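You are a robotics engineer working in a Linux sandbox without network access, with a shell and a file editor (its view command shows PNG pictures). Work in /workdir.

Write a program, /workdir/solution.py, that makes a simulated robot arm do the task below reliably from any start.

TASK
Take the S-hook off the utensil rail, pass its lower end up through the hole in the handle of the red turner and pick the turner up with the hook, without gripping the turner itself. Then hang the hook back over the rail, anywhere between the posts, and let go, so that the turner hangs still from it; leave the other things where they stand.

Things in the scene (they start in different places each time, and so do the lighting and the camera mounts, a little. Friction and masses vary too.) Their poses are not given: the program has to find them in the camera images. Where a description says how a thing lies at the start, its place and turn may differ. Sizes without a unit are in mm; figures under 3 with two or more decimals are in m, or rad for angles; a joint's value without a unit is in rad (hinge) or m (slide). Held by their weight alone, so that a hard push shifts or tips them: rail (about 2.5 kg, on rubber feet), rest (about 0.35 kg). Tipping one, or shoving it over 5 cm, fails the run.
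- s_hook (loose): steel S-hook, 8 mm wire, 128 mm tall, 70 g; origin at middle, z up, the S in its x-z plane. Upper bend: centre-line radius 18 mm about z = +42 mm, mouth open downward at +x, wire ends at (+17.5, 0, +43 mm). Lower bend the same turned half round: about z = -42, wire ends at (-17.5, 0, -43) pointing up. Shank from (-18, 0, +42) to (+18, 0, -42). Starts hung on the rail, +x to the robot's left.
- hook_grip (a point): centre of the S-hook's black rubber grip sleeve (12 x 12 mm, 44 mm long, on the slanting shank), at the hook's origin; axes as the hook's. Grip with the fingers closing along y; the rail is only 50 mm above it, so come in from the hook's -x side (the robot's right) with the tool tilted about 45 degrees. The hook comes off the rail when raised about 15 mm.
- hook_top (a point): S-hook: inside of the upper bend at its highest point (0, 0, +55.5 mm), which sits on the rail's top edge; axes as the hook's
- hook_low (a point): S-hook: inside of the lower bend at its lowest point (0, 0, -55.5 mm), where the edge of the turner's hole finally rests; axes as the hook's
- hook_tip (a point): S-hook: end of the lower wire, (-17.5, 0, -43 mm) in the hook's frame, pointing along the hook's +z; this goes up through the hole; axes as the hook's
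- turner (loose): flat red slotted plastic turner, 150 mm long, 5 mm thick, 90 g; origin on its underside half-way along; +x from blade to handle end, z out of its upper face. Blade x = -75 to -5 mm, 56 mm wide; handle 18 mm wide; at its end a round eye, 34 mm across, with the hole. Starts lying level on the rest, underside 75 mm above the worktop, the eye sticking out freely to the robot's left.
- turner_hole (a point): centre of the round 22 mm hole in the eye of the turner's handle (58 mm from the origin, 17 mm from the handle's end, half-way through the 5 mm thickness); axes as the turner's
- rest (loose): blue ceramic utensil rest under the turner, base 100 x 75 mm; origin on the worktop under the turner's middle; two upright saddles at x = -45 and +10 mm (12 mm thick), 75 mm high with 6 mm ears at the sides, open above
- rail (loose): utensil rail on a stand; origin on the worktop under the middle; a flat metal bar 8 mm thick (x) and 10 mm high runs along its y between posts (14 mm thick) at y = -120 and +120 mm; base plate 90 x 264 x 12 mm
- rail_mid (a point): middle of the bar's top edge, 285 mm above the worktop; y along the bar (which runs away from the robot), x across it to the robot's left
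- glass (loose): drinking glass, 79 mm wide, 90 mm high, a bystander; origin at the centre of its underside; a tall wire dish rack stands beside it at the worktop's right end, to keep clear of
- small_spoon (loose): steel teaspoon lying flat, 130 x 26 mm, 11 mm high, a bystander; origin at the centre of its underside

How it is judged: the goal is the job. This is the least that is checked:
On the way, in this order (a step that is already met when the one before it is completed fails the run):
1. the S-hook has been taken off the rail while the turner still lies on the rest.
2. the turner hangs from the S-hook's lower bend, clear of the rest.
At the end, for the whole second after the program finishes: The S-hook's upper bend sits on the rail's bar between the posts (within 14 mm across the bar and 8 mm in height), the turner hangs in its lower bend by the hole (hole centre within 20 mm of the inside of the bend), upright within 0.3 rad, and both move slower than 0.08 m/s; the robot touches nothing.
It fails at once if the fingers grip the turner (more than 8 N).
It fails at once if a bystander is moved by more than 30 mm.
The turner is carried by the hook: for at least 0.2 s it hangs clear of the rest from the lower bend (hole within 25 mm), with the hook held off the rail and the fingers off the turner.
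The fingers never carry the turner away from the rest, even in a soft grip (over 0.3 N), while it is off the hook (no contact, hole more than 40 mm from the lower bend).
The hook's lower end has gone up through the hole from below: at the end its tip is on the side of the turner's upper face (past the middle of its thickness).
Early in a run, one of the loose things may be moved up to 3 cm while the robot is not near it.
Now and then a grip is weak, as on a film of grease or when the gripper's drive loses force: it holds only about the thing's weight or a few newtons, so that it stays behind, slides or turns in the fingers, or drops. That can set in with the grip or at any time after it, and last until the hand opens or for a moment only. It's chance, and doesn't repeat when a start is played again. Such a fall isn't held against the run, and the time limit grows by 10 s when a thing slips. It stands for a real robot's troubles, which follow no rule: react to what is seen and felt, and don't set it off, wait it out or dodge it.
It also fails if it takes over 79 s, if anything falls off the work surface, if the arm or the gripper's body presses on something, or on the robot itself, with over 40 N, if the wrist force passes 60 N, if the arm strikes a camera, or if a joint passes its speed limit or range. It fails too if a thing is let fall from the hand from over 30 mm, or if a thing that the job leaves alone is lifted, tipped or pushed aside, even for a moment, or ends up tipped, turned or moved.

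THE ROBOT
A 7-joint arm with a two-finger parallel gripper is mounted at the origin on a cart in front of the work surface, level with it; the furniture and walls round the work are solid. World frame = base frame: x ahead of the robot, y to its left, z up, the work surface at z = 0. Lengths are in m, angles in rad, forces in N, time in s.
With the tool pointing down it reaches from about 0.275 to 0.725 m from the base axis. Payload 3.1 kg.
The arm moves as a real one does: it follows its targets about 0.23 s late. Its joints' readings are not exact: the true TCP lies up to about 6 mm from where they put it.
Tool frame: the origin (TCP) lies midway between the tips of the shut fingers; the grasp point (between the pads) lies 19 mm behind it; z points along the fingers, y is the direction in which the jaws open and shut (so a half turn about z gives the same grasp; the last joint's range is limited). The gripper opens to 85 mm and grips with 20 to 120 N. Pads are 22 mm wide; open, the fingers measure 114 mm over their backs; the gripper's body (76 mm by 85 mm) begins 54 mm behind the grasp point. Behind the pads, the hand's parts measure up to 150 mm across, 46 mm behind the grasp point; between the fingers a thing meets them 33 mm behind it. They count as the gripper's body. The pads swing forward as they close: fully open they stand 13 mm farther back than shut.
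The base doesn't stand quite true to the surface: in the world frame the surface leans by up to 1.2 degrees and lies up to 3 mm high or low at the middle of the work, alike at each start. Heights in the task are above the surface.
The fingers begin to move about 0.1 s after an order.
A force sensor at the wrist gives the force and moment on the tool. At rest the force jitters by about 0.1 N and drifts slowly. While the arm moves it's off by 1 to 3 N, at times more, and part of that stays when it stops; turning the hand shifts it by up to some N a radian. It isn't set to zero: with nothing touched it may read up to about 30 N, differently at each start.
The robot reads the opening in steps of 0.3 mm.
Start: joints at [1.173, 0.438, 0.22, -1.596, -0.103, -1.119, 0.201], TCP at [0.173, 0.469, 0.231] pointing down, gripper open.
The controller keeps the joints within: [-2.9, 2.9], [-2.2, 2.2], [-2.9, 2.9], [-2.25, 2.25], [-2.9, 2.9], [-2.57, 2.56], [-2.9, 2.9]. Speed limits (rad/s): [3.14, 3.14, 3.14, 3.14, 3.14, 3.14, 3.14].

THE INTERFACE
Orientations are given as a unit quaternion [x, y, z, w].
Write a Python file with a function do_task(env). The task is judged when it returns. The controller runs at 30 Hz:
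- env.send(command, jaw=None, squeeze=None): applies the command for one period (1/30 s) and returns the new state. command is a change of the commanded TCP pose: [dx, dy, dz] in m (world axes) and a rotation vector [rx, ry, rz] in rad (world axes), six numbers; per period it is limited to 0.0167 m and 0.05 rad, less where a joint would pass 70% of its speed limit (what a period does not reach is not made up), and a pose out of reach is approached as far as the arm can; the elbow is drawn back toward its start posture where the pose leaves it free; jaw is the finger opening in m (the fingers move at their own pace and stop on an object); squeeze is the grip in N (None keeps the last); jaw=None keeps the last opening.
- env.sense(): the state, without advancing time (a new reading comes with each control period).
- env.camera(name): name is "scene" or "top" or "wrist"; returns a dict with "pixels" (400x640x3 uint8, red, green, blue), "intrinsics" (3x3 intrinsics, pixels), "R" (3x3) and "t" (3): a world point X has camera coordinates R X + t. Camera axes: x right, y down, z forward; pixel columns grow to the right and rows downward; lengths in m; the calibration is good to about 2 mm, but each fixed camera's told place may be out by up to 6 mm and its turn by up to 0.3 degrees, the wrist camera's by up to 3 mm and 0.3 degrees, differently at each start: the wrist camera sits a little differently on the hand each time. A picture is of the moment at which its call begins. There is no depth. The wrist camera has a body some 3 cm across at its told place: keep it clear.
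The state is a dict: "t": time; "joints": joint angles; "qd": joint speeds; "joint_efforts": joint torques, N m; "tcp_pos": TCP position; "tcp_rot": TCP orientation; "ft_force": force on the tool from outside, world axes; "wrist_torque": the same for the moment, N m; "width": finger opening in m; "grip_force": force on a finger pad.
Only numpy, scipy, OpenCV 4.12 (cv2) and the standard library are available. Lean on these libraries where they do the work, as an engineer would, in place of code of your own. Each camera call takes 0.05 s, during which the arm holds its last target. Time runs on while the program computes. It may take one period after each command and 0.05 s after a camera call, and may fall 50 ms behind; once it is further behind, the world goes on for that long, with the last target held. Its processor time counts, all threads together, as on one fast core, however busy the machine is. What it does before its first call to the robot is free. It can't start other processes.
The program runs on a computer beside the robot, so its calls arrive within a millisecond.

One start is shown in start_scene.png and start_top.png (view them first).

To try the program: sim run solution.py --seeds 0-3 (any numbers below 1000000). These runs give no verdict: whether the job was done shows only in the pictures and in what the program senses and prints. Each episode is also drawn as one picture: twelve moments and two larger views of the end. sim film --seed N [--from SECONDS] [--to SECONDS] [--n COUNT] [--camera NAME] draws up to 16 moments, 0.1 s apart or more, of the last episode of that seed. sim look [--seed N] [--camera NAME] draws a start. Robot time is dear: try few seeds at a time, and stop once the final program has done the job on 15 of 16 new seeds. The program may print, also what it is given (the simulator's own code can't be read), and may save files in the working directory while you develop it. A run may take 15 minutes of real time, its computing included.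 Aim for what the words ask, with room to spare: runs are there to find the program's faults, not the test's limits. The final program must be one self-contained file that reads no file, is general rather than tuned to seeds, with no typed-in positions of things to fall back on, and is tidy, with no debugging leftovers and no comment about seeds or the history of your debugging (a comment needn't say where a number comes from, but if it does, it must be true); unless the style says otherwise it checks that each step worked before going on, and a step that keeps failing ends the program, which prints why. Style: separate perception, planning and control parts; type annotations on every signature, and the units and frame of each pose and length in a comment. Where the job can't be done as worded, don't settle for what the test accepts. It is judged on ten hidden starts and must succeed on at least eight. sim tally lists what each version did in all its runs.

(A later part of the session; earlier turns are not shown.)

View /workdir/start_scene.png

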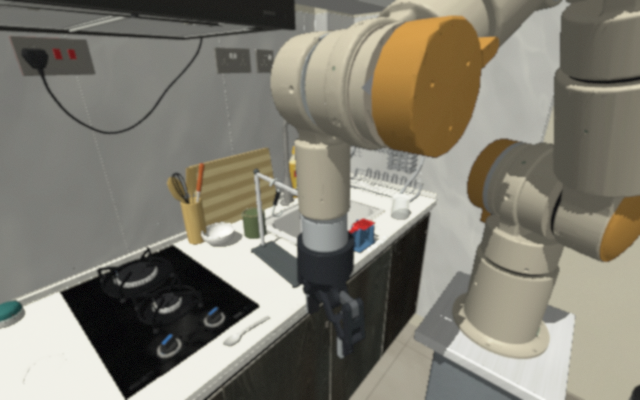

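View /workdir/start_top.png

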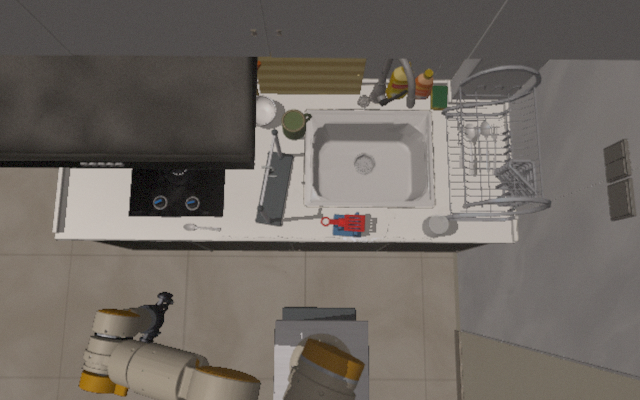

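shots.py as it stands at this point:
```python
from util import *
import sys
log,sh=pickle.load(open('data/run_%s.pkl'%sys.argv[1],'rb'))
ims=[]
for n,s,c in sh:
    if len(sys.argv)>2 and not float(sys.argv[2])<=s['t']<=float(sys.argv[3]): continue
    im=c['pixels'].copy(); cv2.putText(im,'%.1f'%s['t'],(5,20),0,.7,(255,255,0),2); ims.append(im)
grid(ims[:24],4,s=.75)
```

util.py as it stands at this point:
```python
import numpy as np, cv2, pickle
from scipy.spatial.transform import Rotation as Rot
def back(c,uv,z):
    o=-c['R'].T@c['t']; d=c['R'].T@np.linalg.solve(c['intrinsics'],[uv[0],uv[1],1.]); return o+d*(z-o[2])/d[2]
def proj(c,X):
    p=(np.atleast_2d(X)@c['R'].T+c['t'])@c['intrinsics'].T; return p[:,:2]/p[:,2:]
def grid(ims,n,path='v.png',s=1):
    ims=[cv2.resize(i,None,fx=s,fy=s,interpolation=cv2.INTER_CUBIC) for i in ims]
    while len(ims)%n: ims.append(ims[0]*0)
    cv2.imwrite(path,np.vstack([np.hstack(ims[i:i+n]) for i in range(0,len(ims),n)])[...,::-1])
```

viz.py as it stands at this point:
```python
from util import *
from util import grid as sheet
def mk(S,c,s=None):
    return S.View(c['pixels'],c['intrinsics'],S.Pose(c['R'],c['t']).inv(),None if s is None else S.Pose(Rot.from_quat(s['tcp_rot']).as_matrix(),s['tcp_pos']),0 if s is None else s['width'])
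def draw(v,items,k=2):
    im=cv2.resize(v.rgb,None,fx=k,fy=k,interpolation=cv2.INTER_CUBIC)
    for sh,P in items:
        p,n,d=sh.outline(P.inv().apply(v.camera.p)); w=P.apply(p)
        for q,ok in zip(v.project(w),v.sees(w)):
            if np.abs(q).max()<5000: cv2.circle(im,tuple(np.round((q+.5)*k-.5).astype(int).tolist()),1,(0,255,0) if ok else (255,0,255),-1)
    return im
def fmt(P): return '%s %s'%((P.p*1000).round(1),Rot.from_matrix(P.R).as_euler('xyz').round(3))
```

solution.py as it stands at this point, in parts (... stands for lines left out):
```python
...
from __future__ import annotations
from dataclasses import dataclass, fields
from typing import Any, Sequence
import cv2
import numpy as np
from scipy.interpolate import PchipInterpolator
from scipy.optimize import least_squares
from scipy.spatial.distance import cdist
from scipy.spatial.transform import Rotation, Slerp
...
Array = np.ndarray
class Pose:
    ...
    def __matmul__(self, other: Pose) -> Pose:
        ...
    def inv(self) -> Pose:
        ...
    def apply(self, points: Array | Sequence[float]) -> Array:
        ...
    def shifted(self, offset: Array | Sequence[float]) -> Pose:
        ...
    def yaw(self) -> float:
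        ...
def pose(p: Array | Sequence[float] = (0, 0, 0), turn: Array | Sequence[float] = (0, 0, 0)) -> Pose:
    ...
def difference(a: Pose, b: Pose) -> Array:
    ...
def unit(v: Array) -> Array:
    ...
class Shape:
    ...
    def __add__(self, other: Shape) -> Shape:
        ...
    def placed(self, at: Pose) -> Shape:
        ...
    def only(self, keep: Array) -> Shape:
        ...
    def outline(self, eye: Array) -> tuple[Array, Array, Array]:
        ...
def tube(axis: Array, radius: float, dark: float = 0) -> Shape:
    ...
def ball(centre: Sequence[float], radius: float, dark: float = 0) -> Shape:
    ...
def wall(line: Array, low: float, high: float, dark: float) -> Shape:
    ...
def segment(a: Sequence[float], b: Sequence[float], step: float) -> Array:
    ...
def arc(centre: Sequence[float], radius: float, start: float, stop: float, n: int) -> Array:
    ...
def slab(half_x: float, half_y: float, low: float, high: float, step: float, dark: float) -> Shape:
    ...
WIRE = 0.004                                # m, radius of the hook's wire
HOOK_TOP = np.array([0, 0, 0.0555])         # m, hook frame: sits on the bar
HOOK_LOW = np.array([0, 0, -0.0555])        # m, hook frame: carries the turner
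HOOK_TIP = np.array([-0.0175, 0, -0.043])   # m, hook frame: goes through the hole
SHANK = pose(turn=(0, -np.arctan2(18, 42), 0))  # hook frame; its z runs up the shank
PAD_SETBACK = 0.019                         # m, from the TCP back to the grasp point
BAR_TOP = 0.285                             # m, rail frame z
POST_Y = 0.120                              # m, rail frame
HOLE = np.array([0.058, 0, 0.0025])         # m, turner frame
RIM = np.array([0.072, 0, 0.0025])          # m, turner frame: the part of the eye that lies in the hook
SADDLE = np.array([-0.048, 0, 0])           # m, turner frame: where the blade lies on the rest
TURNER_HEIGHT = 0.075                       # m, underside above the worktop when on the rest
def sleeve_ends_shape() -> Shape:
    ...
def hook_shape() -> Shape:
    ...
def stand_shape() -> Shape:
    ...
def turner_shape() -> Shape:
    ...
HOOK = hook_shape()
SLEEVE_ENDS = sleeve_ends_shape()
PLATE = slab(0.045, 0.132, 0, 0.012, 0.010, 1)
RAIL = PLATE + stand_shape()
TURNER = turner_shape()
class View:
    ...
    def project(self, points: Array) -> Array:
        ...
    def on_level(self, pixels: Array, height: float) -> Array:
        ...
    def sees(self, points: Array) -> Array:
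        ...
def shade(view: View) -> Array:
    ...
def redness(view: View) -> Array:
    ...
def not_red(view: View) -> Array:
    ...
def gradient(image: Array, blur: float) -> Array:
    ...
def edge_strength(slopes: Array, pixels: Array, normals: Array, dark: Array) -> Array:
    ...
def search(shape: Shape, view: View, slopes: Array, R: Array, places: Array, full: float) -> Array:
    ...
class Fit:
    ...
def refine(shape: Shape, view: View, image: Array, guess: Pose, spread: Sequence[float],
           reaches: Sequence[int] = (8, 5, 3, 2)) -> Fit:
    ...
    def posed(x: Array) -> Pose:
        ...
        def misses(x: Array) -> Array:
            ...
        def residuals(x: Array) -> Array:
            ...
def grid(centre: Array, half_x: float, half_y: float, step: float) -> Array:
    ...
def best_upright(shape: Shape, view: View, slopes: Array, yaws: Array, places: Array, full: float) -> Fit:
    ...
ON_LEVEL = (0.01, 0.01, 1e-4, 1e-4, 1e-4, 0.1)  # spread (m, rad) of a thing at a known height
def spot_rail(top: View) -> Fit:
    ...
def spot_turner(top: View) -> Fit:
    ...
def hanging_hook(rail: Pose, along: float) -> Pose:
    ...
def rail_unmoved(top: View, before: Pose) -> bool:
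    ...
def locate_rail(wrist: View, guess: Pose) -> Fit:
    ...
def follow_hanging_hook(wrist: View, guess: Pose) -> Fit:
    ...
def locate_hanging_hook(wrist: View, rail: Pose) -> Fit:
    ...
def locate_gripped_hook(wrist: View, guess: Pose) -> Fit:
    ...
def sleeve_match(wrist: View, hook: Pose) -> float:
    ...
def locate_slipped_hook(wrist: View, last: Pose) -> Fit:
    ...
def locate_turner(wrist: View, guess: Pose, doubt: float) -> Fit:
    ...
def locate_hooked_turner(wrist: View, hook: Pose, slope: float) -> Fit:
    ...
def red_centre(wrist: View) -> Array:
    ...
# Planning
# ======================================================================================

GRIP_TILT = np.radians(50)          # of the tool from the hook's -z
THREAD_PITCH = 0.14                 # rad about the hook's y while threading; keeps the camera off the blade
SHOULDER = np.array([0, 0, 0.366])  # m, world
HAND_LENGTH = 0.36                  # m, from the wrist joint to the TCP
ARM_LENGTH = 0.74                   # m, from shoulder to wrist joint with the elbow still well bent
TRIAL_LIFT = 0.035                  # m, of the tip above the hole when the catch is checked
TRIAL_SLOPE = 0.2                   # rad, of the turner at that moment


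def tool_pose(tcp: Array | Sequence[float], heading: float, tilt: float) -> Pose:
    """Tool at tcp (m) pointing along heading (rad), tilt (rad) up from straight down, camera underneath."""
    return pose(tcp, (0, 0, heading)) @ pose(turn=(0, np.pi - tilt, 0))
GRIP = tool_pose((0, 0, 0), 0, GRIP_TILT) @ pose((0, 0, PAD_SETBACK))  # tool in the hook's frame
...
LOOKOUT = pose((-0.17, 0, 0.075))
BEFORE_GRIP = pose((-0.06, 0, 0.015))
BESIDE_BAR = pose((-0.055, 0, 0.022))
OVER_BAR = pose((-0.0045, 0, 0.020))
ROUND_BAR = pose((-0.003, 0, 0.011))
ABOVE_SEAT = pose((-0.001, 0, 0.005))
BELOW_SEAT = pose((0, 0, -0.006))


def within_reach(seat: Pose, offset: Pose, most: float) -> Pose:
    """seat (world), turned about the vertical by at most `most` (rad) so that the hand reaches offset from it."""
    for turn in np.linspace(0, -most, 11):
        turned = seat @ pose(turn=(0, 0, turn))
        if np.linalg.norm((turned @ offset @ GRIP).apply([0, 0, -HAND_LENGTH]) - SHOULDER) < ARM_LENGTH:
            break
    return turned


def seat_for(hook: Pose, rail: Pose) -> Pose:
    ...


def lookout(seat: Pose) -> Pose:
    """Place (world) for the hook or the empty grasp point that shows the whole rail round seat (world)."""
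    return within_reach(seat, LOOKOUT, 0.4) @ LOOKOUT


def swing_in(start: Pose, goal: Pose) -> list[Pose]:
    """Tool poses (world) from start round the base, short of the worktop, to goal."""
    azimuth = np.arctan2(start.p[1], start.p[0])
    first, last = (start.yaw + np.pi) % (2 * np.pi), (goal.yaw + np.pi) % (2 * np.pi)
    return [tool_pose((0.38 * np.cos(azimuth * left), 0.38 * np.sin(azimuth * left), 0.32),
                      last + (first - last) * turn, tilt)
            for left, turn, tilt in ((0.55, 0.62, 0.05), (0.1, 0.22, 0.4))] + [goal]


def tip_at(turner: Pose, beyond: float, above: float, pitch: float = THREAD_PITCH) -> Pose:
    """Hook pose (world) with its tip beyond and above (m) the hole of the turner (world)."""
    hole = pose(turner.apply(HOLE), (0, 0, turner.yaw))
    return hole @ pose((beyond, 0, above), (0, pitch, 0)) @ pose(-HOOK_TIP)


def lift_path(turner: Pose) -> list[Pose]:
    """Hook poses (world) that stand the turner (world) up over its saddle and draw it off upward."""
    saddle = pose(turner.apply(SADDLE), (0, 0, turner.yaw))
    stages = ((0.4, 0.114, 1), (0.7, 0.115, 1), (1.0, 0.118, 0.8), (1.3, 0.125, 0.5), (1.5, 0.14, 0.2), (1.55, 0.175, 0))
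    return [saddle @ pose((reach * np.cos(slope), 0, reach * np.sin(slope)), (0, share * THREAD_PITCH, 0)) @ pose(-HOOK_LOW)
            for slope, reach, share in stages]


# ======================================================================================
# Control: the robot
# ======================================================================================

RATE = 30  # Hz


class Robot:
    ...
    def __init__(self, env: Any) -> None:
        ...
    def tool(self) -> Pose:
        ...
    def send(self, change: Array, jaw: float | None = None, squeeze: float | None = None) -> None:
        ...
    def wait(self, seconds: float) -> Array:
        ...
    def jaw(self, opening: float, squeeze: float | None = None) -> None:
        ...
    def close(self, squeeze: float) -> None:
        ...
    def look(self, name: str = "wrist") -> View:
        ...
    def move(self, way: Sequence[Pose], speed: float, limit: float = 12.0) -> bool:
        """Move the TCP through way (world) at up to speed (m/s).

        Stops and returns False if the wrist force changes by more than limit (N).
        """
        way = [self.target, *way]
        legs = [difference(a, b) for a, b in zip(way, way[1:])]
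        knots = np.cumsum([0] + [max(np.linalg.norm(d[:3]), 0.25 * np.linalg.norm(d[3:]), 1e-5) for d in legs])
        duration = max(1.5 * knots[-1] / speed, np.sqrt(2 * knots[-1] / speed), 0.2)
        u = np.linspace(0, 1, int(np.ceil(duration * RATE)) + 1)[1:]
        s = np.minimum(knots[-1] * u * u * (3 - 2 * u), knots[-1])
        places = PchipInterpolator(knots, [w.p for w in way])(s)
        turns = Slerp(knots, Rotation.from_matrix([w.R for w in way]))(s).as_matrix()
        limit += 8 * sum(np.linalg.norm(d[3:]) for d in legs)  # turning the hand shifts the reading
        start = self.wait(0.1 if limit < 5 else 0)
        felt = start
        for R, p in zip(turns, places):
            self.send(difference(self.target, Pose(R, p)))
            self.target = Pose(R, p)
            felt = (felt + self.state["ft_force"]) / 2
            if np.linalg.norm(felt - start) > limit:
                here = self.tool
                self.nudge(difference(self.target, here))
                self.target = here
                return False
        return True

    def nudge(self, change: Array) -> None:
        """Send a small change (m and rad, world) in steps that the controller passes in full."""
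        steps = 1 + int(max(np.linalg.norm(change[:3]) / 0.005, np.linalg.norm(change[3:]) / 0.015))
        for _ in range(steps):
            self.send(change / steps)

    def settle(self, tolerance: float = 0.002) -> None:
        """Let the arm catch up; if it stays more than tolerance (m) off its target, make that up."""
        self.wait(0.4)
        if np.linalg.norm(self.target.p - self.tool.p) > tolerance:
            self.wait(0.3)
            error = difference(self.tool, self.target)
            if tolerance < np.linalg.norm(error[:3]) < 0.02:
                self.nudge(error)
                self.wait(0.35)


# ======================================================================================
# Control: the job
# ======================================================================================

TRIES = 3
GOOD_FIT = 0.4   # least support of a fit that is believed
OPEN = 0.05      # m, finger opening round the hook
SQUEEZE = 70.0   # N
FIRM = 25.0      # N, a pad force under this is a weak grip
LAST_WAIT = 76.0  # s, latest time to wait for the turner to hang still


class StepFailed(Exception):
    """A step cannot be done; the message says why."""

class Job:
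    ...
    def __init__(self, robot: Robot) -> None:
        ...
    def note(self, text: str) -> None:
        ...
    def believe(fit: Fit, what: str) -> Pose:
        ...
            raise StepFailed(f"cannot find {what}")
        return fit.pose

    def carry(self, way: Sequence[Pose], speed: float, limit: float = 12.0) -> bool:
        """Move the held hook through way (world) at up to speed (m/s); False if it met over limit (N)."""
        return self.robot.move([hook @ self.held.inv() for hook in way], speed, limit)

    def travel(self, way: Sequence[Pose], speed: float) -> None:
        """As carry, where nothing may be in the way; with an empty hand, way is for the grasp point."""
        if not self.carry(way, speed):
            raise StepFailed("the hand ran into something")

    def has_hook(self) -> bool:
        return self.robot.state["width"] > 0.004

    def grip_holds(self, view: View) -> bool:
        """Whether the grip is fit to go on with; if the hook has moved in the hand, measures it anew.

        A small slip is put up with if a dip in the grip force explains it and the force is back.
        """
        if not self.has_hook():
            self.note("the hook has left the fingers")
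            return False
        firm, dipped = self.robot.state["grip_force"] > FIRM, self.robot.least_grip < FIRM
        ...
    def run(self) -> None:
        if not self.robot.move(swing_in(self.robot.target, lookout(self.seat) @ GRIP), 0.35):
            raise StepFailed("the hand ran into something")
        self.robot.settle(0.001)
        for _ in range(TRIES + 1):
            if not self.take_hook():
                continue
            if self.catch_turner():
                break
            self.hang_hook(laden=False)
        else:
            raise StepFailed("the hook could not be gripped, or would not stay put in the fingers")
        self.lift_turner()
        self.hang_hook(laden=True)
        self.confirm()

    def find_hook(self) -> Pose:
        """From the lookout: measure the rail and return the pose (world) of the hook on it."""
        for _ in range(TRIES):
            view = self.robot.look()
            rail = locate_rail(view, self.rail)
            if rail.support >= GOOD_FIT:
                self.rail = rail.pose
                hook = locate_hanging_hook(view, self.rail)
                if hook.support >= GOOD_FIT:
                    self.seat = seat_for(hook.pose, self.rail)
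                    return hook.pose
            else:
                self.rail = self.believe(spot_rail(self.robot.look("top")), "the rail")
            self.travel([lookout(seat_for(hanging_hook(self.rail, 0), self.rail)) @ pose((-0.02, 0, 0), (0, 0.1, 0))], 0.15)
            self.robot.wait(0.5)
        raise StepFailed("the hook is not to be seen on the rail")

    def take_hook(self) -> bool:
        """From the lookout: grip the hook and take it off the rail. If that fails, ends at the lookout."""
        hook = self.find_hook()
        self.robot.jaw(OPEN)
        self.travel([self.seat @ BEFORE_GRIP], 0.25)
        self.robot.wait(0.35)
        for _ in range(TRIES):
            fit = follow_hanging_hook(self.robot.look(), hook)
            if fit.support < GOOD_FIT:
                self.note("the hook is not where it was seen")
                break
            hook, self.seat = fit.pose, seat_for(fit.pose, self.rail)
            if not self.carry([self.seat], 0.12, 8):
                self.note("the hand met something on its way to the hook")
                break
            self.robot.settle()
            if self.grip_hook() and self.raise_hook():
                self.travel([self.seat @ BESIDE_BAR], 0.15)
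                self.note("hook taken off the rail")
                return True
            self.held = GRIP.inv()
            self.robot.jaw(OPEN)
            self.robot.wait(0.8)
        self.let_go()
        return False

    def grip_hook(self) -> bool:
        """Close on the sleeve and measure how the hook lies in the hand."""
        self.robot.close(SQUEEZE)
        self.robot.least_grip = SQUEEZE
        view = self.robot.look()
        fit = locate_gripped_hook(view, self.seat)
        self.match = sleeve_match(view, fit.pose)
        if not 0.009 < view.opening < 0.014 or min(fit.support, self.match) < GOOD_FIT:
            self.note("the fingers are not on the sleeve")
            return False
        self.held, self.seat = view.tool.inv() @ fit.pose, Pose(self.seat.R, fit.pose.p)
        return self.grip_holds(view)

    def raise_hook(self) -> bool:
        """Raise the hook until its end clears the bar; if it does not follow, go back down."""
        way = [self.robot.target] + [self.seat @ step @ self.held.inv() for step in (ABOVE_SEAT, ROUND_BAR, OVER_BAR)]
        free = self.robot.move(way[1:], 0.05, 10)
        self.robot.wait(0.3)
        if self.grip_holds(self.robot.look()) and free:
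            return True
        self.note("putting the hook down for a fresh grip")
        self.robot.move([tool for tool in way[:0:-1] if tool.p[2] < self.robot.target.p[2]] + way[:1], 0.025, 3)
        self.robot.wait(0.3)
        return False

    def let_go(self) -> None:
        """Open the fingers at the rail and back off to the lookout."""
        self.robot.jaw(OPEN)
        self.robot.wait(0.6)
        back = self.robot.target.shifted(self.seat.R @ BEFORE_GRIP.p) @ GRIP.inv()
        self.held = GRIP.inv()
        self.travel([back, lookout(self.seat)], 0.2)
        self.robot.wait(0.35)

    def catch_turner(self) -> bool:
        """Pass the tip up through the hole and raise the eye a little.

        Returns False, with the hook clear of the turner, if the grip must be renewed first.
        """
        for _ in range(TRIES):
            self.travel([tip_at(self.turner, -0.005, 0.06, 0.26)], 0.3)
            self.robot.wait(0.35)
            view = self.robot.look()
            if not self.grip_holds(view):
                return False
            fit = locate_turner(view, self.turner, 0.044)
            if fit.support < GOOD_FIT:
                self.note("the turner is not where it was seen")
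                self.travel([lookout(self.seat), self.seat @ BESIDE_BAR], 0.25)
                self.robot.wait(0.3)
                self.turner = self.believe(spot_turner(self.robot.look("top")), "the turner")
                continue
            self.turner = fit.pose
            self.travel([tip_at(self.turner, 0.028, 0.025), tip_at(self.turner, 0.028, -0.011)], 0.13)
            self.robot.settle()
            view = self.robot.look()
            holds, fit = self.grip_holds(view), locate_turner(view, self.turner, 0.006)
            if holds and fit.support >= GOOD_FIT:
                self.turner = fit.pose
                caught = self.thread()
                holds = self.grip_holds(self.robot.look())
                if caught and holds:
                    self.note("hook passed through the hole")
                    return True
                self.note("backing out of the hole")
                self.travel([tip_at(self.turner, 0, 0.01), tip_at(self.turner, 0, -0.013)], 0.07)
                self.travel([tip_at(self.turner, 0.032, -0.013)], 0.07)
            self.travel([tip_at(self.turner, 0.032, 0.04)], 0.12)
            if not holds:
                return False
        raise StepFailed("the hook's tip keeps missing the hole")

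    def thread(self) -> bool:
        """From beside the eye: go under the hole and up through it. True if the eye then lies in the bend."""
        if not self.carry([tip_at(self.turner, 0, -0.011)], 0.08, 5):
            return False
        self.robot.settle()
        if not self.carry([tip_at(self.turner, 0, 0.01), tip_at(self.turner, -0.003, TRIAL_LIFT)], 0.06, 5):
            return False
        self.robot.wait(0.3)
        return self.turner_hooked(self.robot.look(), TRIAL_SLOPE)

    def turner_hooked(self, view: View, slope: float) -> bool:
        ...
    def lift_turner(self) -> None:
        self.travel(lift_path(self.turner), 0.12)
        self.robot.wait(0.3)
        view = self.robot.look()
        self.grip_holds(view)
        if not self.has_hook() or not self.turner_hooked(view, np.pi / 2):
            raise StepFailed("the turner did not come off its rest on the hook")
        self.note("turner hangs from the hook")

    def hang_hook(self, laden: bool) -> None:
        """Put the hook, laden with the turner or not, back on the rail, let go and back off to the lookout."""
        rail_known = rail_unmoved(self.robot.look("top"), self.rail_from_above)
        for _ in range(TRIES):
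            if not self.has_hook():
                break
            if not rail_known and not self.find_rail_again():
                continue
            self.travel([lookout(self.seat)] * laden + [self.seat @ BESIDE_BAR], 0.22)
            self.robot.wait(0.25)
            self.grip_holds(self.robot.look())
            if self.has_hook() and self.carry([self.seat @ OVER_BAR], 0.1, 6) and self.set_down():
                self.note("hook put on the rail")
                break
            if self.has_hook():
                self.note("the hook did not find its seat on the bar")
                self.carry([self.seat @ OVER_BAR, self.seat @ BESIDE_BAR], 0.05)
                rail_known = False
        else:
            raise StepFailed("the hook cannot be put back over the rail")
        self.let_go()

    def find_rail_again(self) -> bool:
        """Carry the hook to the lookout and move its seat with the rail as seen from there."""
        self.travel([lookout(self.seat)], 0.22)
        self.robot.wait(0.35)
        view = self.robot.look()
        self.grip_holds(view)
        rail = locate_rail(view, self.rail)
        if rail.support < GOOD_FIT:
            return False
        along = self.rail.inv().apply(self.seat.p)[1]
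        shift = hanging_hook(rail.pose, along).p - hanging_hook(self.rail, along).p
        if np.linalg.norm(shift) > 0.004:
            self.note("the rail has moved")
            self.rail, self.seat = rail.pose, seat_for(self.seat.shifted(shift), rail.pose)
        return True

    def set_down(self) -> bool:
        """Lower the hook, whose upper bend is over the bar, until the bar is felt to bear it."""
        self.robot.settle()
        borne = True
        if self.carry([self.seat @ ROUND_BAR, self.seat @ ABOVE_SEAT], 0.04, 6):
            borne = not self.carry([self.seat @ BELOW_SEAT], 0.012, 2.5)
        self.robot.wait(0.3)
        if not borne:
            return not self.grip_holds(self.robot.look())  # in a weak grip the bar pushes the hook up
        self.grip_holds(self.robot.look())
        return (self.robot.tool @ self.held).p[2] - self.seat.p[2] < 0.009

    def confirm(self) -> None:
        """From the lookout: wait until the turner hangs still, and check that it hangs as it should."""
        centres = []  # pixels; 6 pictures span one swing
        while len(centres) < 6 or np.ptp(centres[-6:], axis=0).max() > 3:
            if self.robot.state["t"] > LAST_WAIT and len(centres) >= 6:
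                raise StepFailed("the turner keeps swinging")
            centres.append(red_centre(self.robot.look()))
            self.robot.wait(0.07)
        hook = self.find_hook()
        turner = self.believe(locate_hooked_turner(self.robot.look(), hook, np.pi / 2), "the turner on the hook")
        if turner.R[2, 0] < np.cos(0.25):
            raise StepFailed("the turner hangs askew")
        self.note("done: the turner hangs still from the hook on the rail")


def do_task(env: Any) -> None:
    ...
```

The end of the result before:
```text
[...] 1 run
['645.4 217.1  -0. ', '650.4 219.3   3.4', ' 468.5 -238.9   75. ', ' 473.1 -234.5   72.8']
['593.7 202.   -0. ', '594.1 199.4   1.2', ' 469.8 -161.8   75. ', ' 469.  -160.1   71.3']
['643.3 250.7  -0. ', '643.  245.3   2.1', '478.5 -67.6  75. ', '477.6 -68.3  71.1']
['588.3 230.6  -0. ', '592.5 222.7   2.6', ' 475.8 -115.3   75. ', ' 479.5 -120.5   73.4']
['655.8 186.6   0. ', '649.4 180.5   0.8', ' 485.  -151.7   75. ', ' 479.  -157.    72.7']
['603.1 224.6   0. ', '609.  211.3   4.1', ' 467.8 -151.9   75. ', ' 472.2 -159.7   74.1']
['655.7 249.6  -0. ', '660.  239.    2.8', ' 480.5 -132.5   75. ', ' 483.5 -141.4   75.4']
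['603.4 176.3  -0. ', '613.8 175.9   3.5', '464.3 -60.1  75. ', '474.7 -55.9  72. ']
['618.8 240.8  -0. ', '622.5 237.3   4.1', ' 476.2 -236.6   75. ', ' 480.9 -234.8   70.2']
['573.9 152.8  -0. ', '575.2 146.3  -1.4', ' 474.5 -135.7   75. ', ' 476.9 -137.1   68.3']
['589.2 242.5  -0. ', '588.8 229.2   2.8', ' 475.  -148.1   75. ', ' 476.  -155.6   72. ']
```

```bash
cd /workdir; sed -i 's/run_%s/r2_%s/; s/^log,sh=/log,sh,li=/' shots.py; python3 shots.py 3082539038 16 46; ls -t pics | head -3; python3 - <<'E'
from util import *
log,sh,li=pickle.load(open('data/r2_3082539038.pkl','rb'))
print('\n'.join(li))
for s in [s for s in log if 33.4<s['t']<38][::2]: print(round(s['t'],2),(s['tcp_pos']*1000).round(1),(s['cmd'][:3]*1000).round(1),s['ft_force'].round(1),round(s['width']*1000,1))
print(max((np.abs(s['qd']).max(),s['t'],s['joints'].round(2).tolist()) for s in log))
log,sh,li=pickle.load(open('data/r2_1825297879.pkl','rb'))
for s in [s for s in log if 9.6<s['t']<12][::2]: print(round(s['t'],2),(s['tcp_pos']*1000).round(1),(s['cmd'][:3]*1000).round(1),s['ft_force'].round(1),round(s['width']*1000,1))
E
```

View /workdir/v.png

```text
film_29_15.png
film_30_16.png
part_1_9.png
spot_rail [645.4 217.1  -0. ] [0.  0.  1.5] 0.79
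spot_turner [ 468.5 -238.9   75. ] [ 0.   -0.    1.77] 0.95
locate_rail [650.4 219.3   3.4] [-0.01 -0.01  1.49] 0.74
follow_hanging_hook [626.6 222.4 234.6] [-0.   -0.01  1.53] 0.82
follow_hanging_hook [626.1 222.5 235.5] [-0.   -0.02  1.53] 0.78
locate_gripped_hook [625.6 222.5 235.9] [-0.   -0.    1.49] 0.75
locate_turner [ 473.1 -234.5   72.8] [ 0.   -0.01  1.76] 0.73
locate_turner [ 473.8 -235.6   75. ] [-0.   -0.01  1.77] 0.82
locate_hooked_turner [ 499.7 -232.8   75.4] [ 0.11 -0.44  1.87] 0.07
locate_turner [ 489.6 -262.1   75.8] [-0.   -0.    1.94] 0.85
locate_turner [ 491.1 -260.6   75.1] [-0.01 -0.01  1.97] 0.73
locate_hooked_turner [ 478.  -261.5   73.1] [ 0.33 -0.29  1.72] 0.75
locate_hooked_turner [ 498.2 -270.3  159.1] [ 1.19 -1.15  1.44] 0.65
locate_slipped_hook [597.8 200.8 229.4] [-0.02  0.03  1.5 ] 0.70
locate_rail [631.6 223.3   3.5] [-0.01 -0.01  1.44] 0.79
follow_hanging_hook [522.1 238.8 232.9] [0.01 0.01 1.73] 0.35
locate_rail [631.9 225.5   3.5] [-0.01 -0.01  1.42] 0.68
follow_hanging_hook [693.  214.9 236.8] [0.01 0.   1.41] 0.20
locate_rail [631.4 223.8   5.7] [-0.02 -0.    1.42] 0.71
follow_hanging_hook [688.1 217.1 237.7] [-0.   -0.    1.36] 0.23
33.43 [599.1 216.  224.2] [0. 0. 0.] [5.7 5.4 9.7] 10.7
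33.55 [600.6 216.2 224.4] [0.  0.2 0. ] [5.6 4.6 9.5] 10.7
33.62 [601.6 216.  224.6] [0.1 0.7 0.1] [5.7 4.2 9.2] 10.7
33.68 [602.2 216.1 224.8] [0.1 1.2 0.1] [5.6 3.3 9.5] 10.7
33.75 [602.6 216.4 224.8] [0.1 1.6 0.2] [4.7 1.9 9.2] 10.7
33.82 [602.8 217.7 225. ] [0.2 1.9 0.2] [5.1 2.  9.4] 10.7
33.88 [602.8 220.1 225.3] [0.2 2.2 0.2] [5.8 2.4 9.5] 10.7
33.95 [602.4 223.2 225.6] [0.2 2.3 0.2] [6.2 2.4 9. ] 10.7
34.02 [601.6 227.  225.8] [0.2 2.4 0.3] [6.1 2.1 8.4] 10.7
34.08 [601.7 231.3 226. ] [0.2 2.4 0.3] [5.6 2.3 8.5] 10.7
34.15 [602.1 235.9 226.3] [0.2 2.3 0.2] [5.6 3.  7.9] 10.7
34.22 [602.6 240.6 226.7] [0.2 2.2 0.2] [5.3 3.1 7.8] 10.7
34.28 [603.1 245.2 227.1] [0.2 1.9 0.2] [5.4 3.4 7.7] 10.7
34.35 [603.5 249.7 227.5] [0.1 1.6 0.2] [5.2 3.  8.4] 10.7
34.42 [603.9 254.  227.9] [0.1 1.2 0.1] [5.6 3.3 7.2] 10.7
34.48 [604.3 257.8 228.2] [0.1 0.7 0.1] [5.4 2.6 5.9] 10.7
34.55 [604.7 261.  228.5] [0.  0.2 0. ] [5.4 3.3 5.6] 10.7
34.62 [605.1 263.6 229. ] [0. 0. 0.] [5.8 3.6 6.6] 10.7
34.68 [605.4 265.4 229.5] [0. 0. 0.] [5.5 3.5 8.1] 10.7
34.75 [605.6 266.2 229.7] [0. 0. 0.] [5.4 3.2 8.3] 10.7
34.82 [606.  266.5 230.2] [0. 0. 0.] [5.3 3.2 9.1] 10.7
34.88 [606.4 266.6 230.4] [0. 0. 0.] [5.  3.1 9.2] 10.7
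34.95 [606.7 266.7 230.6] [0. 0. 0.] [4.8 3.1 9.5] 10.7
35.02 [607.  266.7 230.6] [0. 0. 0.] [5.3 3.  9.1] 10.7
35.08 [607.3 266.8 230.7] [0. 0. 0.] [5.  2.6 9.7] 10.7
35.15 [607.6 266.8 230.7] [0. 0. 0.] [5.5 3.1 9.5] 10.7
35.22 [607.4 266.8 230.7] [0. 0. 0.] [6.1 3.2 9.2] 10.7
35.28 [607.2 266.7 230.8] [0. 0. 0.] [6.  2.6 9.6] 10.7
35.35 [607.  266.8 230.9] [ 0.   0.  -0.2] [6.2 2.7 9.5] 10.7
35.42 [606.8 266.9 230.9] [ 0.   0.  -0.4] [6.2 2.8 9.6] 10.7
35.48 [606.6 267.  230.9] [ 0.   0.1 -0.6] [6.3 2.8 9.8] 10.7
35.55 [606.6 267.  230.9] [ 0.   0.1 -0.7] [ 5.9  2.8 10.3] 10.7
35.62 [606.6 267.1 230.7] [ 0.   0.1 -0.8] [ 5.8  2.8 10.6] 10.7
35.68 [606.4 267.1 230.4] [ 0.   0.2 -0.8] [ 5.8  2.9 10.3] 10.7
35.75 [606.2 267.3 229.9] [ 0.   0.2 -0.8] [ 5.9  3.3 10.8] 10.7
35.82 [605.4 267.7 228.1] [ 0.   0.2 -0.8] [6.5 3.4 9.2] 10.7
35.88 [604.8 267.9 225.7] [ 0.   0.2 -0.7] [5.8 2.8 9.3] 10.7
35.95 [605.4 268.2 223.7] [ 0.   0.2 -0.7] [ 6.   2.5 10. ] 10.7
36.02 [605.6 268.6 221.7] [ 0.   0.2 -0.5] [6.3 3.4 8. ] 10.7
36.08 [605.6 268.8 219.7] [ 0.   0.1 -0.4] [5.8 2.8 5.8] 10.7
36.15 [605.9 269.1 218.3] [ 0.   0.1 -0.2] [6.1 3.3 6. ] 10.7
36.22 [605.8 269.7 217.1] [0. 0. 0.] [6.3 4.2 3.5] 10.7
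36.28 [605.4 270.1 216. ] [0. 0. 0.] [5.7 5.4 1.9] 10.7
36.35 [605.8 271.2 216.5] [-2.4  3.7 -2.3] [ 7.3  5.6 10.9] 10.7
36.42 [606.2 270.2 215.6] [-2.4  3.7 -2.3] [7.2 3.3 8.1] 10.7
36.48 [607.4 271.3 215.5] [-2.4  3.7 -2.3] [5.3 1.6 8.5] 10.7
36.55 [607.  275.4 213.5] [-2.4  3.7 -2.3] [ 6.9  2.6 10. ] 10.7
36.62 [601.8 281.9 208.7] [-2.4  3.7 -2.3] [ 6.8  3.7 10. ] 10.7
36.68 [596.7 289.2 203.4] [0. 0. 0.] [13.3  1.4 12.6] 10.7
36.75 [593.7 296.  200.1] [0. 0. 0.] [18.   2.9 16.6] 10.7
36.82 [591.8 301.6 199.5] [0. 0. 0.] [18.   3.2 21.5] 10.7
36.88 [590.8 304.6 199. ] [0. 0. 0.] [18.3  3.5 25.5] 10.7
37.0 [590.4 306.5 198.6] [0. 0. 0.] [17.5  3.4 29.2] 10.7
37.07 [590.1 307.  198.5] [0. 0. 0.] [17.7  4.  30.4] 10.7
37.13 [588.7 305.7 196.1] [0. 0. 0.] [16.5  1.9 13.2] 19.0
37.2 [588.2 304.5 195.1] [0. 0. 0.] [16.7  0.5 11.7] 28.8
37.27 [588.4 304.6 195. ] [0. 0. 0.] [18.5  1.  11.7] 38.9
37.33 [587.4 304.5 194.4] [0. 0. 0.] [13.8  1.2 10.4] 48.7
37.4 [587.1 305.1 194.6] [0. 0. 0.] [13.7  1.1 11.8] 49.9
37.47 [587.1 304.9 194.4] [0. 0. 0.] [13.9  1.  11.8] 49.9
37.53 [587.  304.8 194.2] [0. 0. 0.] [14.2  1.  12.1] 49.9
37.6 [587.  304.9 194.2] [0. 0. 0.] [14.3  0.9 12.8] 49.9
37.67 [586.9 304.9 194.1] [-0.  -0.3  0. ] [14.9  0.9 13.5] 49.9
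37.73 [586.9 304.8 194. ] [-0.2 -1.2  0.2] [15.5  0.7 13.6] 49.9
37.8 [586.9 304.6 193.9] [-0.3 -2.1  0.4] [15.5  0.4 13.5] 49.9
37.87 [587.  304.1 193.8] [-0.4 -2.9  0.6] [15.2  0.4 13.3] 49.9
37.93 [586.3 303.6 193.8] [-0.4 -3.7  0.8] [16.7  1.4  9.5] 49.9
(np.float64(2.134067556711555), 28.6333, [-0.99, 1.21, 1.62, -0.44, -0.69, -2.46, 1.13])
9.62 [574.3 232.  240. ] [0. 0. 0.] [-5.  -6.7  3.6] 10.1
9.69 [574.4 232.  240.2] [0. 0. 0.] [-5.  -6.6  3.3] 10.1
9.86 [574.5 232.  240.6] [0. 0. 0.] [-5.1 -6.7  3.5] 10.1
9.93 [574.6 232.  240.7] [ 0.  0. -0.] [-4.9 -6.8  3.3] 10.1
9.99 [574.6 232.  240.8] [ 0.   0.  -0.2] [-4.9 -6.7  3.7] 10.1
10.06 [574.6 232.1 240.9] [ 0.   0.  -0.3] [-4.6 -6.6  3.3] 10.1
10.12 [574.7 232.1 240.9] [ 0.   0.  -0.4] [-5.3 -6.7  3.3] 10.1
10.19 [574.7 232.2 241. ] [ 0.   0.1 -0.5] [-4.9 -6.8  3.6] 10.1
10.26 [574.7 232.3 241.1] [ 0.   0.1 -0.6] [-4.6 -6.6  3.8] 10.1
10.32 [574.8 232.5 241.2] [ 0.   0.1 -0.7] [-5.5 -6.5  3.9] 10.1
10.39 [576.  232.4 241.2] [ 0.   0.1 -0.7] [-5.1 -6.4  3.7] 10.1
10.46 [576.7 232.3 240.7] [ 0.   0.2 -0.8] [-4.5 -7.1  4.1] 10.1
10.53 [576.1 232.6 238.6] [ 0.   0.2 -0.8] [-5.  -6.8  3.8] 10.1
10.59 [575.6 232.9 236.2] [ 0.   0.3 -0.7] [-5.1 -8.6  9.2] 10.1
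10.66 [576.  233.7 235.8] [ 0.2 -0.7  3.4] [ -7.8 -10.5  24. ] 10.1
10.72 [576.2 234.2 235.7] [0. 0. 0.] [ -7.7 -11.8  27.1] 10.1
10.79 [576.2 234.1 235.7] [0. 0. 0.] [ -8.3 -11.6  25.1] 10.1
10.86 [576.2 234.  235.7] [0. 0. 0.] [ -8.4 -11.   24.6] 10.1
10.93 [576.2 234.  235.8] [0. 0. 0.] [ -8.4 -10.9  24.4] 10.1
10.99 [576.2 234.  235.8] [0. 0. 0.] [ -9.  -10.6  23.3] 10.1
11.06 [576.3 234.  235.8] [0. 0. 0.] [ -9.2 -10.8  22.6] 10.1
11.12 [575.4 233.4 234. ] [0. 0. 0.] [-6.6 -5.8  4.1] 18.4
11.19 [575.6 232.7 234.1] [0. 0. 0.] [-4.8 -7.1  5. ] 28.5
11.26 [575.6 233.  234.3] [0. 0. 0.] [-4.7 -6.8  4.5] 38.3
11.32 [575.6 233.1 234.9] [0. 0. 0.] [-4.6 -7.3  4.9] 48.4
11.39 [575.6 233.2 235.4] [0. 0. 0.] [-4.8 -7.1  4.6] 49.9
11.46 [575.5 233.  235.7] [0. 0. 0.] [-4.6 -7.5  4.6] 49.9
11.53 [575.5 233.  235.9] [0. 0. 0.] [-4.5 -7.3  4.4] 49.9
11.59 [575.5 233.  236.1] [0. 0. 0.] [-4.7 -7.1  4.5] 49.9
11.66 [575.4 233.  236.2] [0. 0. 0.] [-4.6 -7.3  4.6] 49.9
11.72 [575.4 233.  236.3] [0. 0. 0.] [-4.5 -7.   4.5] 49.9
11.79 [575.4 233.  236.3] [0. 0. 0.] [-4.5 -7.2  4.4] 49.9
11.91 [575.3 233.  236.3] [0. 0. 0.] [-4.6 -7.2  4.6] 49.9
11.97 [575.3 233.  236.4] [0. 0. 0.] [-4.6 -7.1  4.7] 49.9
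```

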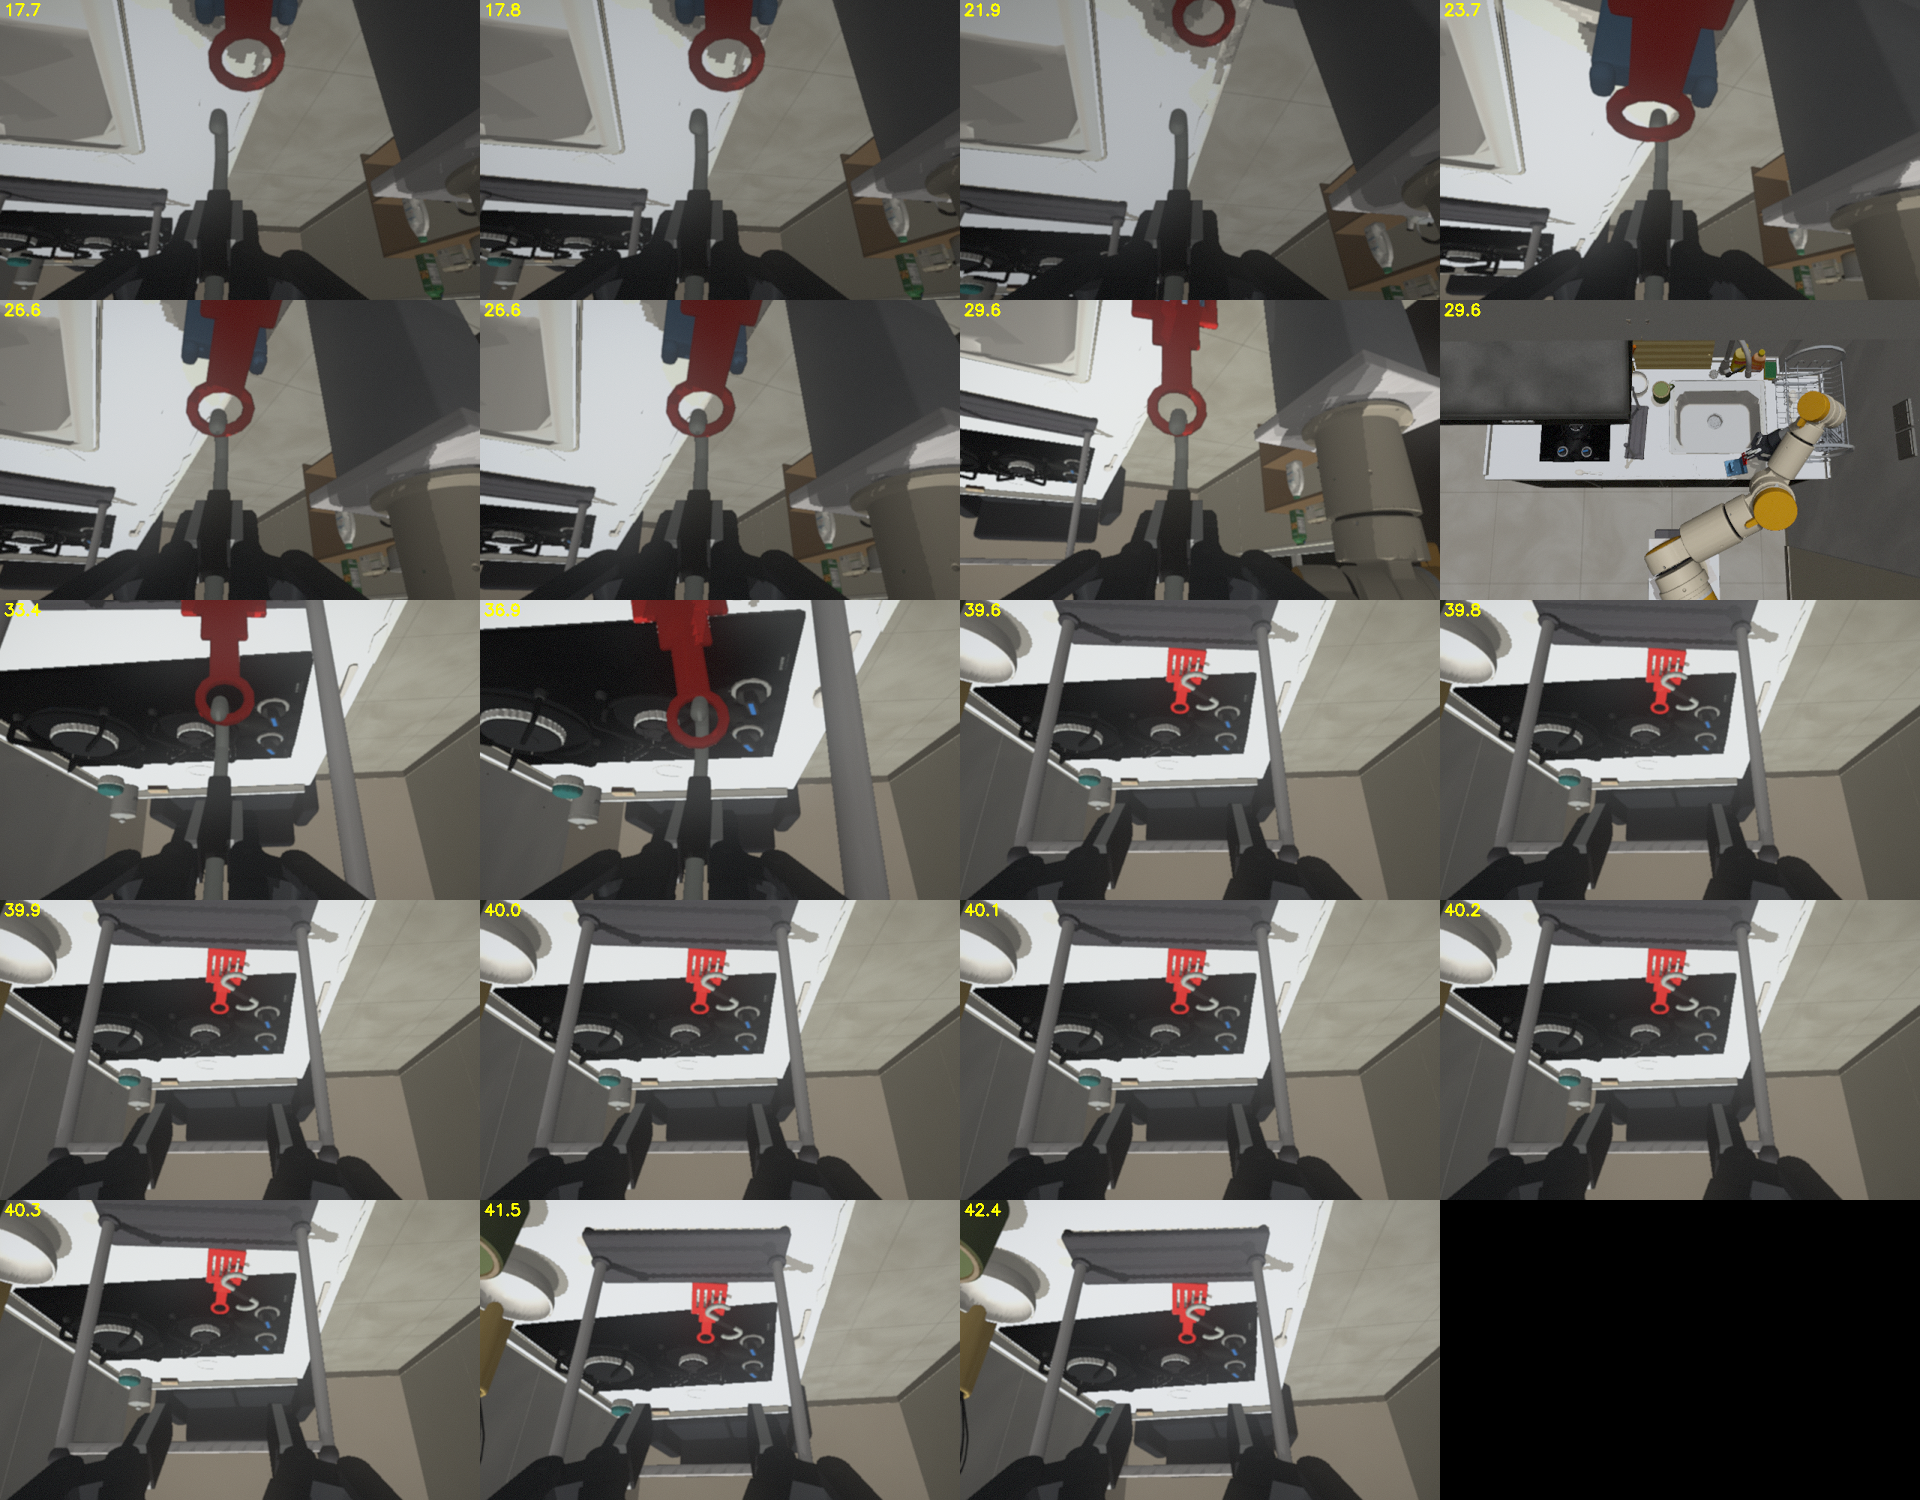

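```bash
cd /workdir; python3 - <<'E'
s=open('p2.py').read()
def rep(a,b):
    global s
    assert s.count(a)==1,a
    s=s.replace(a,b)
def between(a,b,new):
    global s
    i=s.index(a); j=s.index(b,i); s=s[:i]+new+s[j:]
rep('''ARM_LENGTH = 0.74                   # m, from shoulder to wrist joint with the elbow still well bent
''','''EASY_REACH = 0.70                   # m, from shoulder to wrist joint with the elbow well bent
FULL_REACH = 0.74                   # m, the same with the elbow nearly straight
''')
between("def within_reach","def swing_in",'''def within_reach(frame: Pose, offset: Pose, reach: float, most: float) -> Pose:
    """frame (world), turned about its z so that a hook at offset from it needs at most reach (m).

    The turn swings the wrist toward the robot and is limited to most (rad).
    """
    for turn in np.linspace(0, -most, 21):
        turned = frame @ pose(turn=(0, 0, turn))
        if np.linalg.norm((turned @ offset @ GRIP).apply([0, 0, -HAND_LENGTH]) - SHOULDER) < reach:
            break
    return turned


def seat_for(hook: Pose, rail: Pose) -> Pose:
    """Upright frame (world) in which the hook (world) is taken from the rail (world) or put on it."""
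    return within_reach(pose(hook.p, (0, 0, rail.yaw)), BESIDE_BAR, FULL_REACH, 0.25)


def lookout(seat: Pose) -> Pose:
    """Place (world) for the hook or the empty grasp point that shows the whole rail round seat (world)."""
    return within_reach(seat, LOOKOUT, EASY_REACH, 0.35) @ LOOKOUT


''')
between("def lift_path","# =====",'''def lift_path(turner: Pose) -> list[Pose]:
    """Hook poses (world) that stand the turner (world) up over its saddle and draw it off upward."""
    saddle = pose(turner.apply(SADDLE), (0, 0, turner.yaw))
    stages = ((0.4, 0.114), (0.7, 0.115), (1.0, 0.118), (1.3, 0.125), (1.48, 0.14), (1.52, 0.172))  # rad, m from the saddle
    bends = [saddle @ pose((length * np.cos(slope), 0, length * np.sin(slope))) for slope, length in stages]
    hook = pose(turn=(0, THREAD_PITCH, 0)) @ pose(-HOOK_LOW)  # about its lower bend
    turn = difference(bends[-1], within_reach(bends[-1], hook, EASY_REACH, 0.6))[5]
    return [bend @ pose(turn=(0, 0, share * turn)) @ hook for bend, share in zip(bends, np.linspace(0, 1, len(bends)))]


''')
between("                here = self.tool","# =====",'''                here = self.tool
                for step in np.tile(difference(self.target, here) / 3, (3, 1)):  # take back the lead
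                    self.send(step)
                self.target = here
                return False
        return True

    def settle(self, tolerance: float) -> bool:
        """Let the arm catch up, and make up for it if it stays over tolerance (m) off its target.

        Returns False if it is still well off; its target is then where it stands.
        """
        def off(factor: float) -> bool:
            error = difference(self.tool, self.target)
            return max(np.linalg.norm(error[:3]), 0.2 * np.linalg.norm(error[3:])) > factor * tolerance

        for seconds in (0.35, 0.3):
            self.wait(seconds)
            if not off(1):
                return True
        goal, self.target = self.target, self.tool
        arrived = self.move([goal], 0.06, 6)
        self.wait(0.4)
        if off(2):
            self.target, arrived = self.tool, False
        return arrived


''')
rep('''FIRM = 25.0''','''FINE = 0.002     # m, how well the arm must arrive next to the bar or the eye
ROUGH = 0.006    # m, the same elsewhere
FIRM = 25.0''')
between("    def travel(","    def has_hook",'''    def travel(self, way: Sequence[Pose], speed: float) -> None:
        """As carry, where nothing may be in the way; with an empty hand, way is for the grasp point."""
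        if not self.carry(way, speed):
            raise StepFailed("the hand ran into something")

    def look_from(self, way: Sequence[Pose], speed: float) -> View:
        """As travel; then stops and takes a picture with the wrist camera."""
        self.travel(way, speed)
        self.robot.settle(ROUGH)
        return self.robot.look()

''')
rep("self.robot.settle(0.001)","self.robot.settle(FINE)")
rep('''(0, 0.1, 0))], 0.15)
            self.robot.wait(0.5)''','''(0, 0.1, 0))], 0.15)
            self.robot.settle(ROUGH)''')
between("    def take_hook","    def grip_hook",'''    def take_hook(self) -> bool:
        """From the lookout: grip the hook and take it off the rail. If that fails, ends at the lookout."""
        hook = self.find_hook()
        self.robot.jaw(OPEN)
        for _ in range(TRIES):
            fit = follow_hanging_hook(self.look_from([self.seat @ BEFORE_GRIP], 0.25), hook)
            if fit.support < 0.55:
                self.note("the hook is not where it was seen")
                break
            hook, self.seat = fit.pose, seat_for(fit.pose, self.rail)
            if not (self.carry([self.seat], 0.12, 8) and self.robot.settle(FINE)):
                self.note("the hand did not get to the hook")
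                break
            if self.grip_hook() and self.raise_hook():
                self.travel([self.seat @ BESIDE_BAR], 0.15)
                self.note("hook taken off the rail")
                return True
            self.release()
        self.back_off()
        return False

''')
between("    def raise_hook","    def catch_turner",'''    def raise_hook(self) -> bool:
        """Raise the hook until its end clears the bar; if the grip fails, lower it again."""
        free = self.carry([self.seat @ step for step in (ABOVE_SEAT, ROUND_BAR, OVER_BAR)], 0.05, 10)
        self.robot.wait(0.3)
        if self.grip_holds(self.robot.look()) and free:
            return True
        self.note("putting the hook down for a fresh grip")
        height = self.off_seat()[2]
        if self.has_hook() and height > 0.003:
            down = -OVER_BAR.p / OVER_BAR.p[2] * (height - 0.002)
            self.robot.move([self.robot.target.shifted(self.seat.R @ down)], 0.03, 3)
            self.robot.wait(0.25)
        return False

    def off_seat(self) -> Array:
        """Offset (m, seat frame) of the held hook's upper bend from its place on the bar."""
        return (self.seat.inv() @ self.robot.tool @ self.held).apply(HOOK_TOP) - HOOK_TOP

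    def release(self) -> None:
        self.robot.jaw(OPEN)
        self.robot.wait(0.5)
        self.held = GRIP.inv()

    def back_off(self) -> None:
        """Take the open hand away from the rail, to the lookout."""
        back = self.robot.target.shifted(self.seat.R @ BEFORE_GRIP.p) @ GRIP.inv()
        self.travel([back, lookout(self.seat)], 0.25)
        self.robot.settle(ROUGH)

''')
between('''        for _ in range(TRIES):
            self.travel([tip_at(self.turner, -0.005''','''            holds, fit =''','''        wider = 0.0  # m, extra distance from which the turner is looked for
        for _ in range(TRIES):
            view = self.look_from([tip_at(self.turner, -0.015 - wider, 0.06 + wider, 0.26)], 0.3)
            if not self.grip_holds(view):
                return False
            fit = locate_turner(view, self.turner, 0.044 + wider / 2)
            if fit.support < GOOD_FIT:
                self.note("the turner is not where it was seen")
                wider = 0.04
                continue
            self.turner = fit.pose
            view = self.look_from([tip_at(self.turner, 0.028, 0.025), tip_at(self.turner, 0.028, -0.011)], 0.15)
''')
rep('''        if not self.carry([tip_at(self.turner, 0, -0.011)], 0.08, 5):
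            return False
        self.robot.settle()
''','''        if not (self.carry([tip_at(self.turner, 0, -0.011)], 0.08, 5) and self.robot.settle(FINE)):
            return False
''')
rep('''        self.travel(lift_path(self.turner), 0.12)
        self.robot.wait(0.3)
        view = self.robot.look()
''','''        """Stand the hooked turner up and draw it off the rest."""
        view = self.look_from(lift_path(self.turner), 0.12)
''')
between('''            self.travel([lookout(self.seat)] * laden''','''                self.note("hook put on''','''            self.grip_holds(self.look_from([lookout(self.seat)] * laden + [self.seat @ BESIDE_BAR], 0.22))
            if self.has_hook() and self.carry([self.seat @ OVER_BAR], 0.1, 6) and self.set_down():
''')
rep('''over the rail")
        self.let_go()''','''over the rail")
        self.release()
        self.back_off()''')
rep('''        self.travel([lookout(self.seat)], 0.22)
        self.robot.wait(0.35)
        view = self.robot.look()
''','''        view = self.look_from([lookout(self.seat)], 0.22)
''')
between("    def set_down","    def confirm",'''    def set_down(self) -> bool:
        """Lower the hook, whose upper bend is over the bar, until the bar is felt to bear it."""
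        if not self.robot.settle(FINE):
            return False
        felt = not (self.carry([self.seat @ ROUND_BAR, self.seat @ ABOVE_SEAT], 0.04, 6)
                    and self.carry([self.seat @ BELOW_SEAT], 0.012, 2.0))
        before = self.robot.wait(0.25)
        weak = not self.grip_holds(self.robot.look())  # a weak grip gives way before the bar is felt
        across, _, height = self.off_seat()
        return (felt or weak) and abs(across) < 0.01 and -0.006 < height < 0.012

''')
s=s.replace("        before = self.robot.wait(0.25)\n","        self.robot.wait(0.25)\n")
open('p2.py','w').write(s)
E
cat p1.py p2.py > solution.py; cat solution.py rec.py > dbg.py
python3 - <<'E'
from viz import *
import solution as S, glob
for f in glob.glob('data/r2_*'):
    L=pickle.load(open(f,'rb'))[0]
    Q=np.array([s['joints'] for s in L]);P=np.array([s['tcp_pos'] for s in L]);Z=Rot.from_quat([s['tcp_rot'] for s in L]).as_matrix()[:,:,2]
    d=np.linalg.norm(P-.36*Z-[0,0,.366],axis=1); print(d.max().round(3),Q[:,3].max().round(2),Q[:,5].min().round(2),Q[:,2].max().round(2))
D=lambda h: round(np.linalg.norm((h@S.GRIP).apply([0,0,-.36])-S.SHOULDER),3)
for x,y,a in ((.49,-.27,1.82),(.475,-.24,1.77),(.475,-.24,1.5)):
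    t=S.pose((x,y,.075),(0,0,a)); print([ (D(h),round(h.yaw,2)) for h in S.lift_path(t)],D(S.tip_at(t,-.015,.06,.26)),D(S.tip_at(t,-.055,.1,.26)))
for x,y,a,s in ((.66,.25,1.82,-.045),(.66,.15,1.82,-.045),(.69,.25,1.82,-.045),(.66,.25,1.57,-.045)):
    r=S.pose((x,y,0),(0,0,a)); se=S.seat_for(S.hanging_hook(r,s),r); print(round(se.yaw,2),D(se),D(se@S.BESIDE_BAR),D(S.lookout(se)),round(S.lookout(se).yaw,2))
E
```

```text
0.786 -0.42 -2.56 1.96
0.703 -0.92 -1.95 0.79
0.663 -1.06 -1.8 0.7
0.638 -1.23 -1.67 0.65
0.757 -0.44 -2.08 1.08
0.674 -1.07 -1.81 0.72
0.742 -0.45 -1.85 0.97
0.581 -1.26 -1.56 0.6
0.726 -0.59 -1.94 0.96
0.68 -1.04 -1.83 0.73
0.637 -1.23 -1.65 0.65
[(np.float64(0.684), 1.82), (np.float64(0.686), 1.71), (np.float64(0.693), 1.59), (np.float64(0.705), 1.48), (np.float64(0.707), 1.36), (np.float64(0.699), 1.25)] 0.657 0.695
[(np.float64(0.649), 1.77), (np.float64(0.656), 1.7), (np.float64(0.669), 1.64), (np.float64(0.688), 1.57), (np.float64(0.698), 1.51), (np.float64(0.699), 1.44)] 0.624 0.66
[(np.float64(0.617), 1.5), (np.float64(0.63), 1.49), (np.float64(0.648), 1.49), (np.float64(0.671), 1.48), (np.float64(0.688), 1.48), (np.float64(0.698), 1.47)] 0.598 0.628
1.65 0.728 0.737 0.699 1.47
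1.61 0.725 0.739 0.693 1.38
1.57 0.738 0.743 0.696 1.4
1.57 0.71 0.716 0.694 1.45
```

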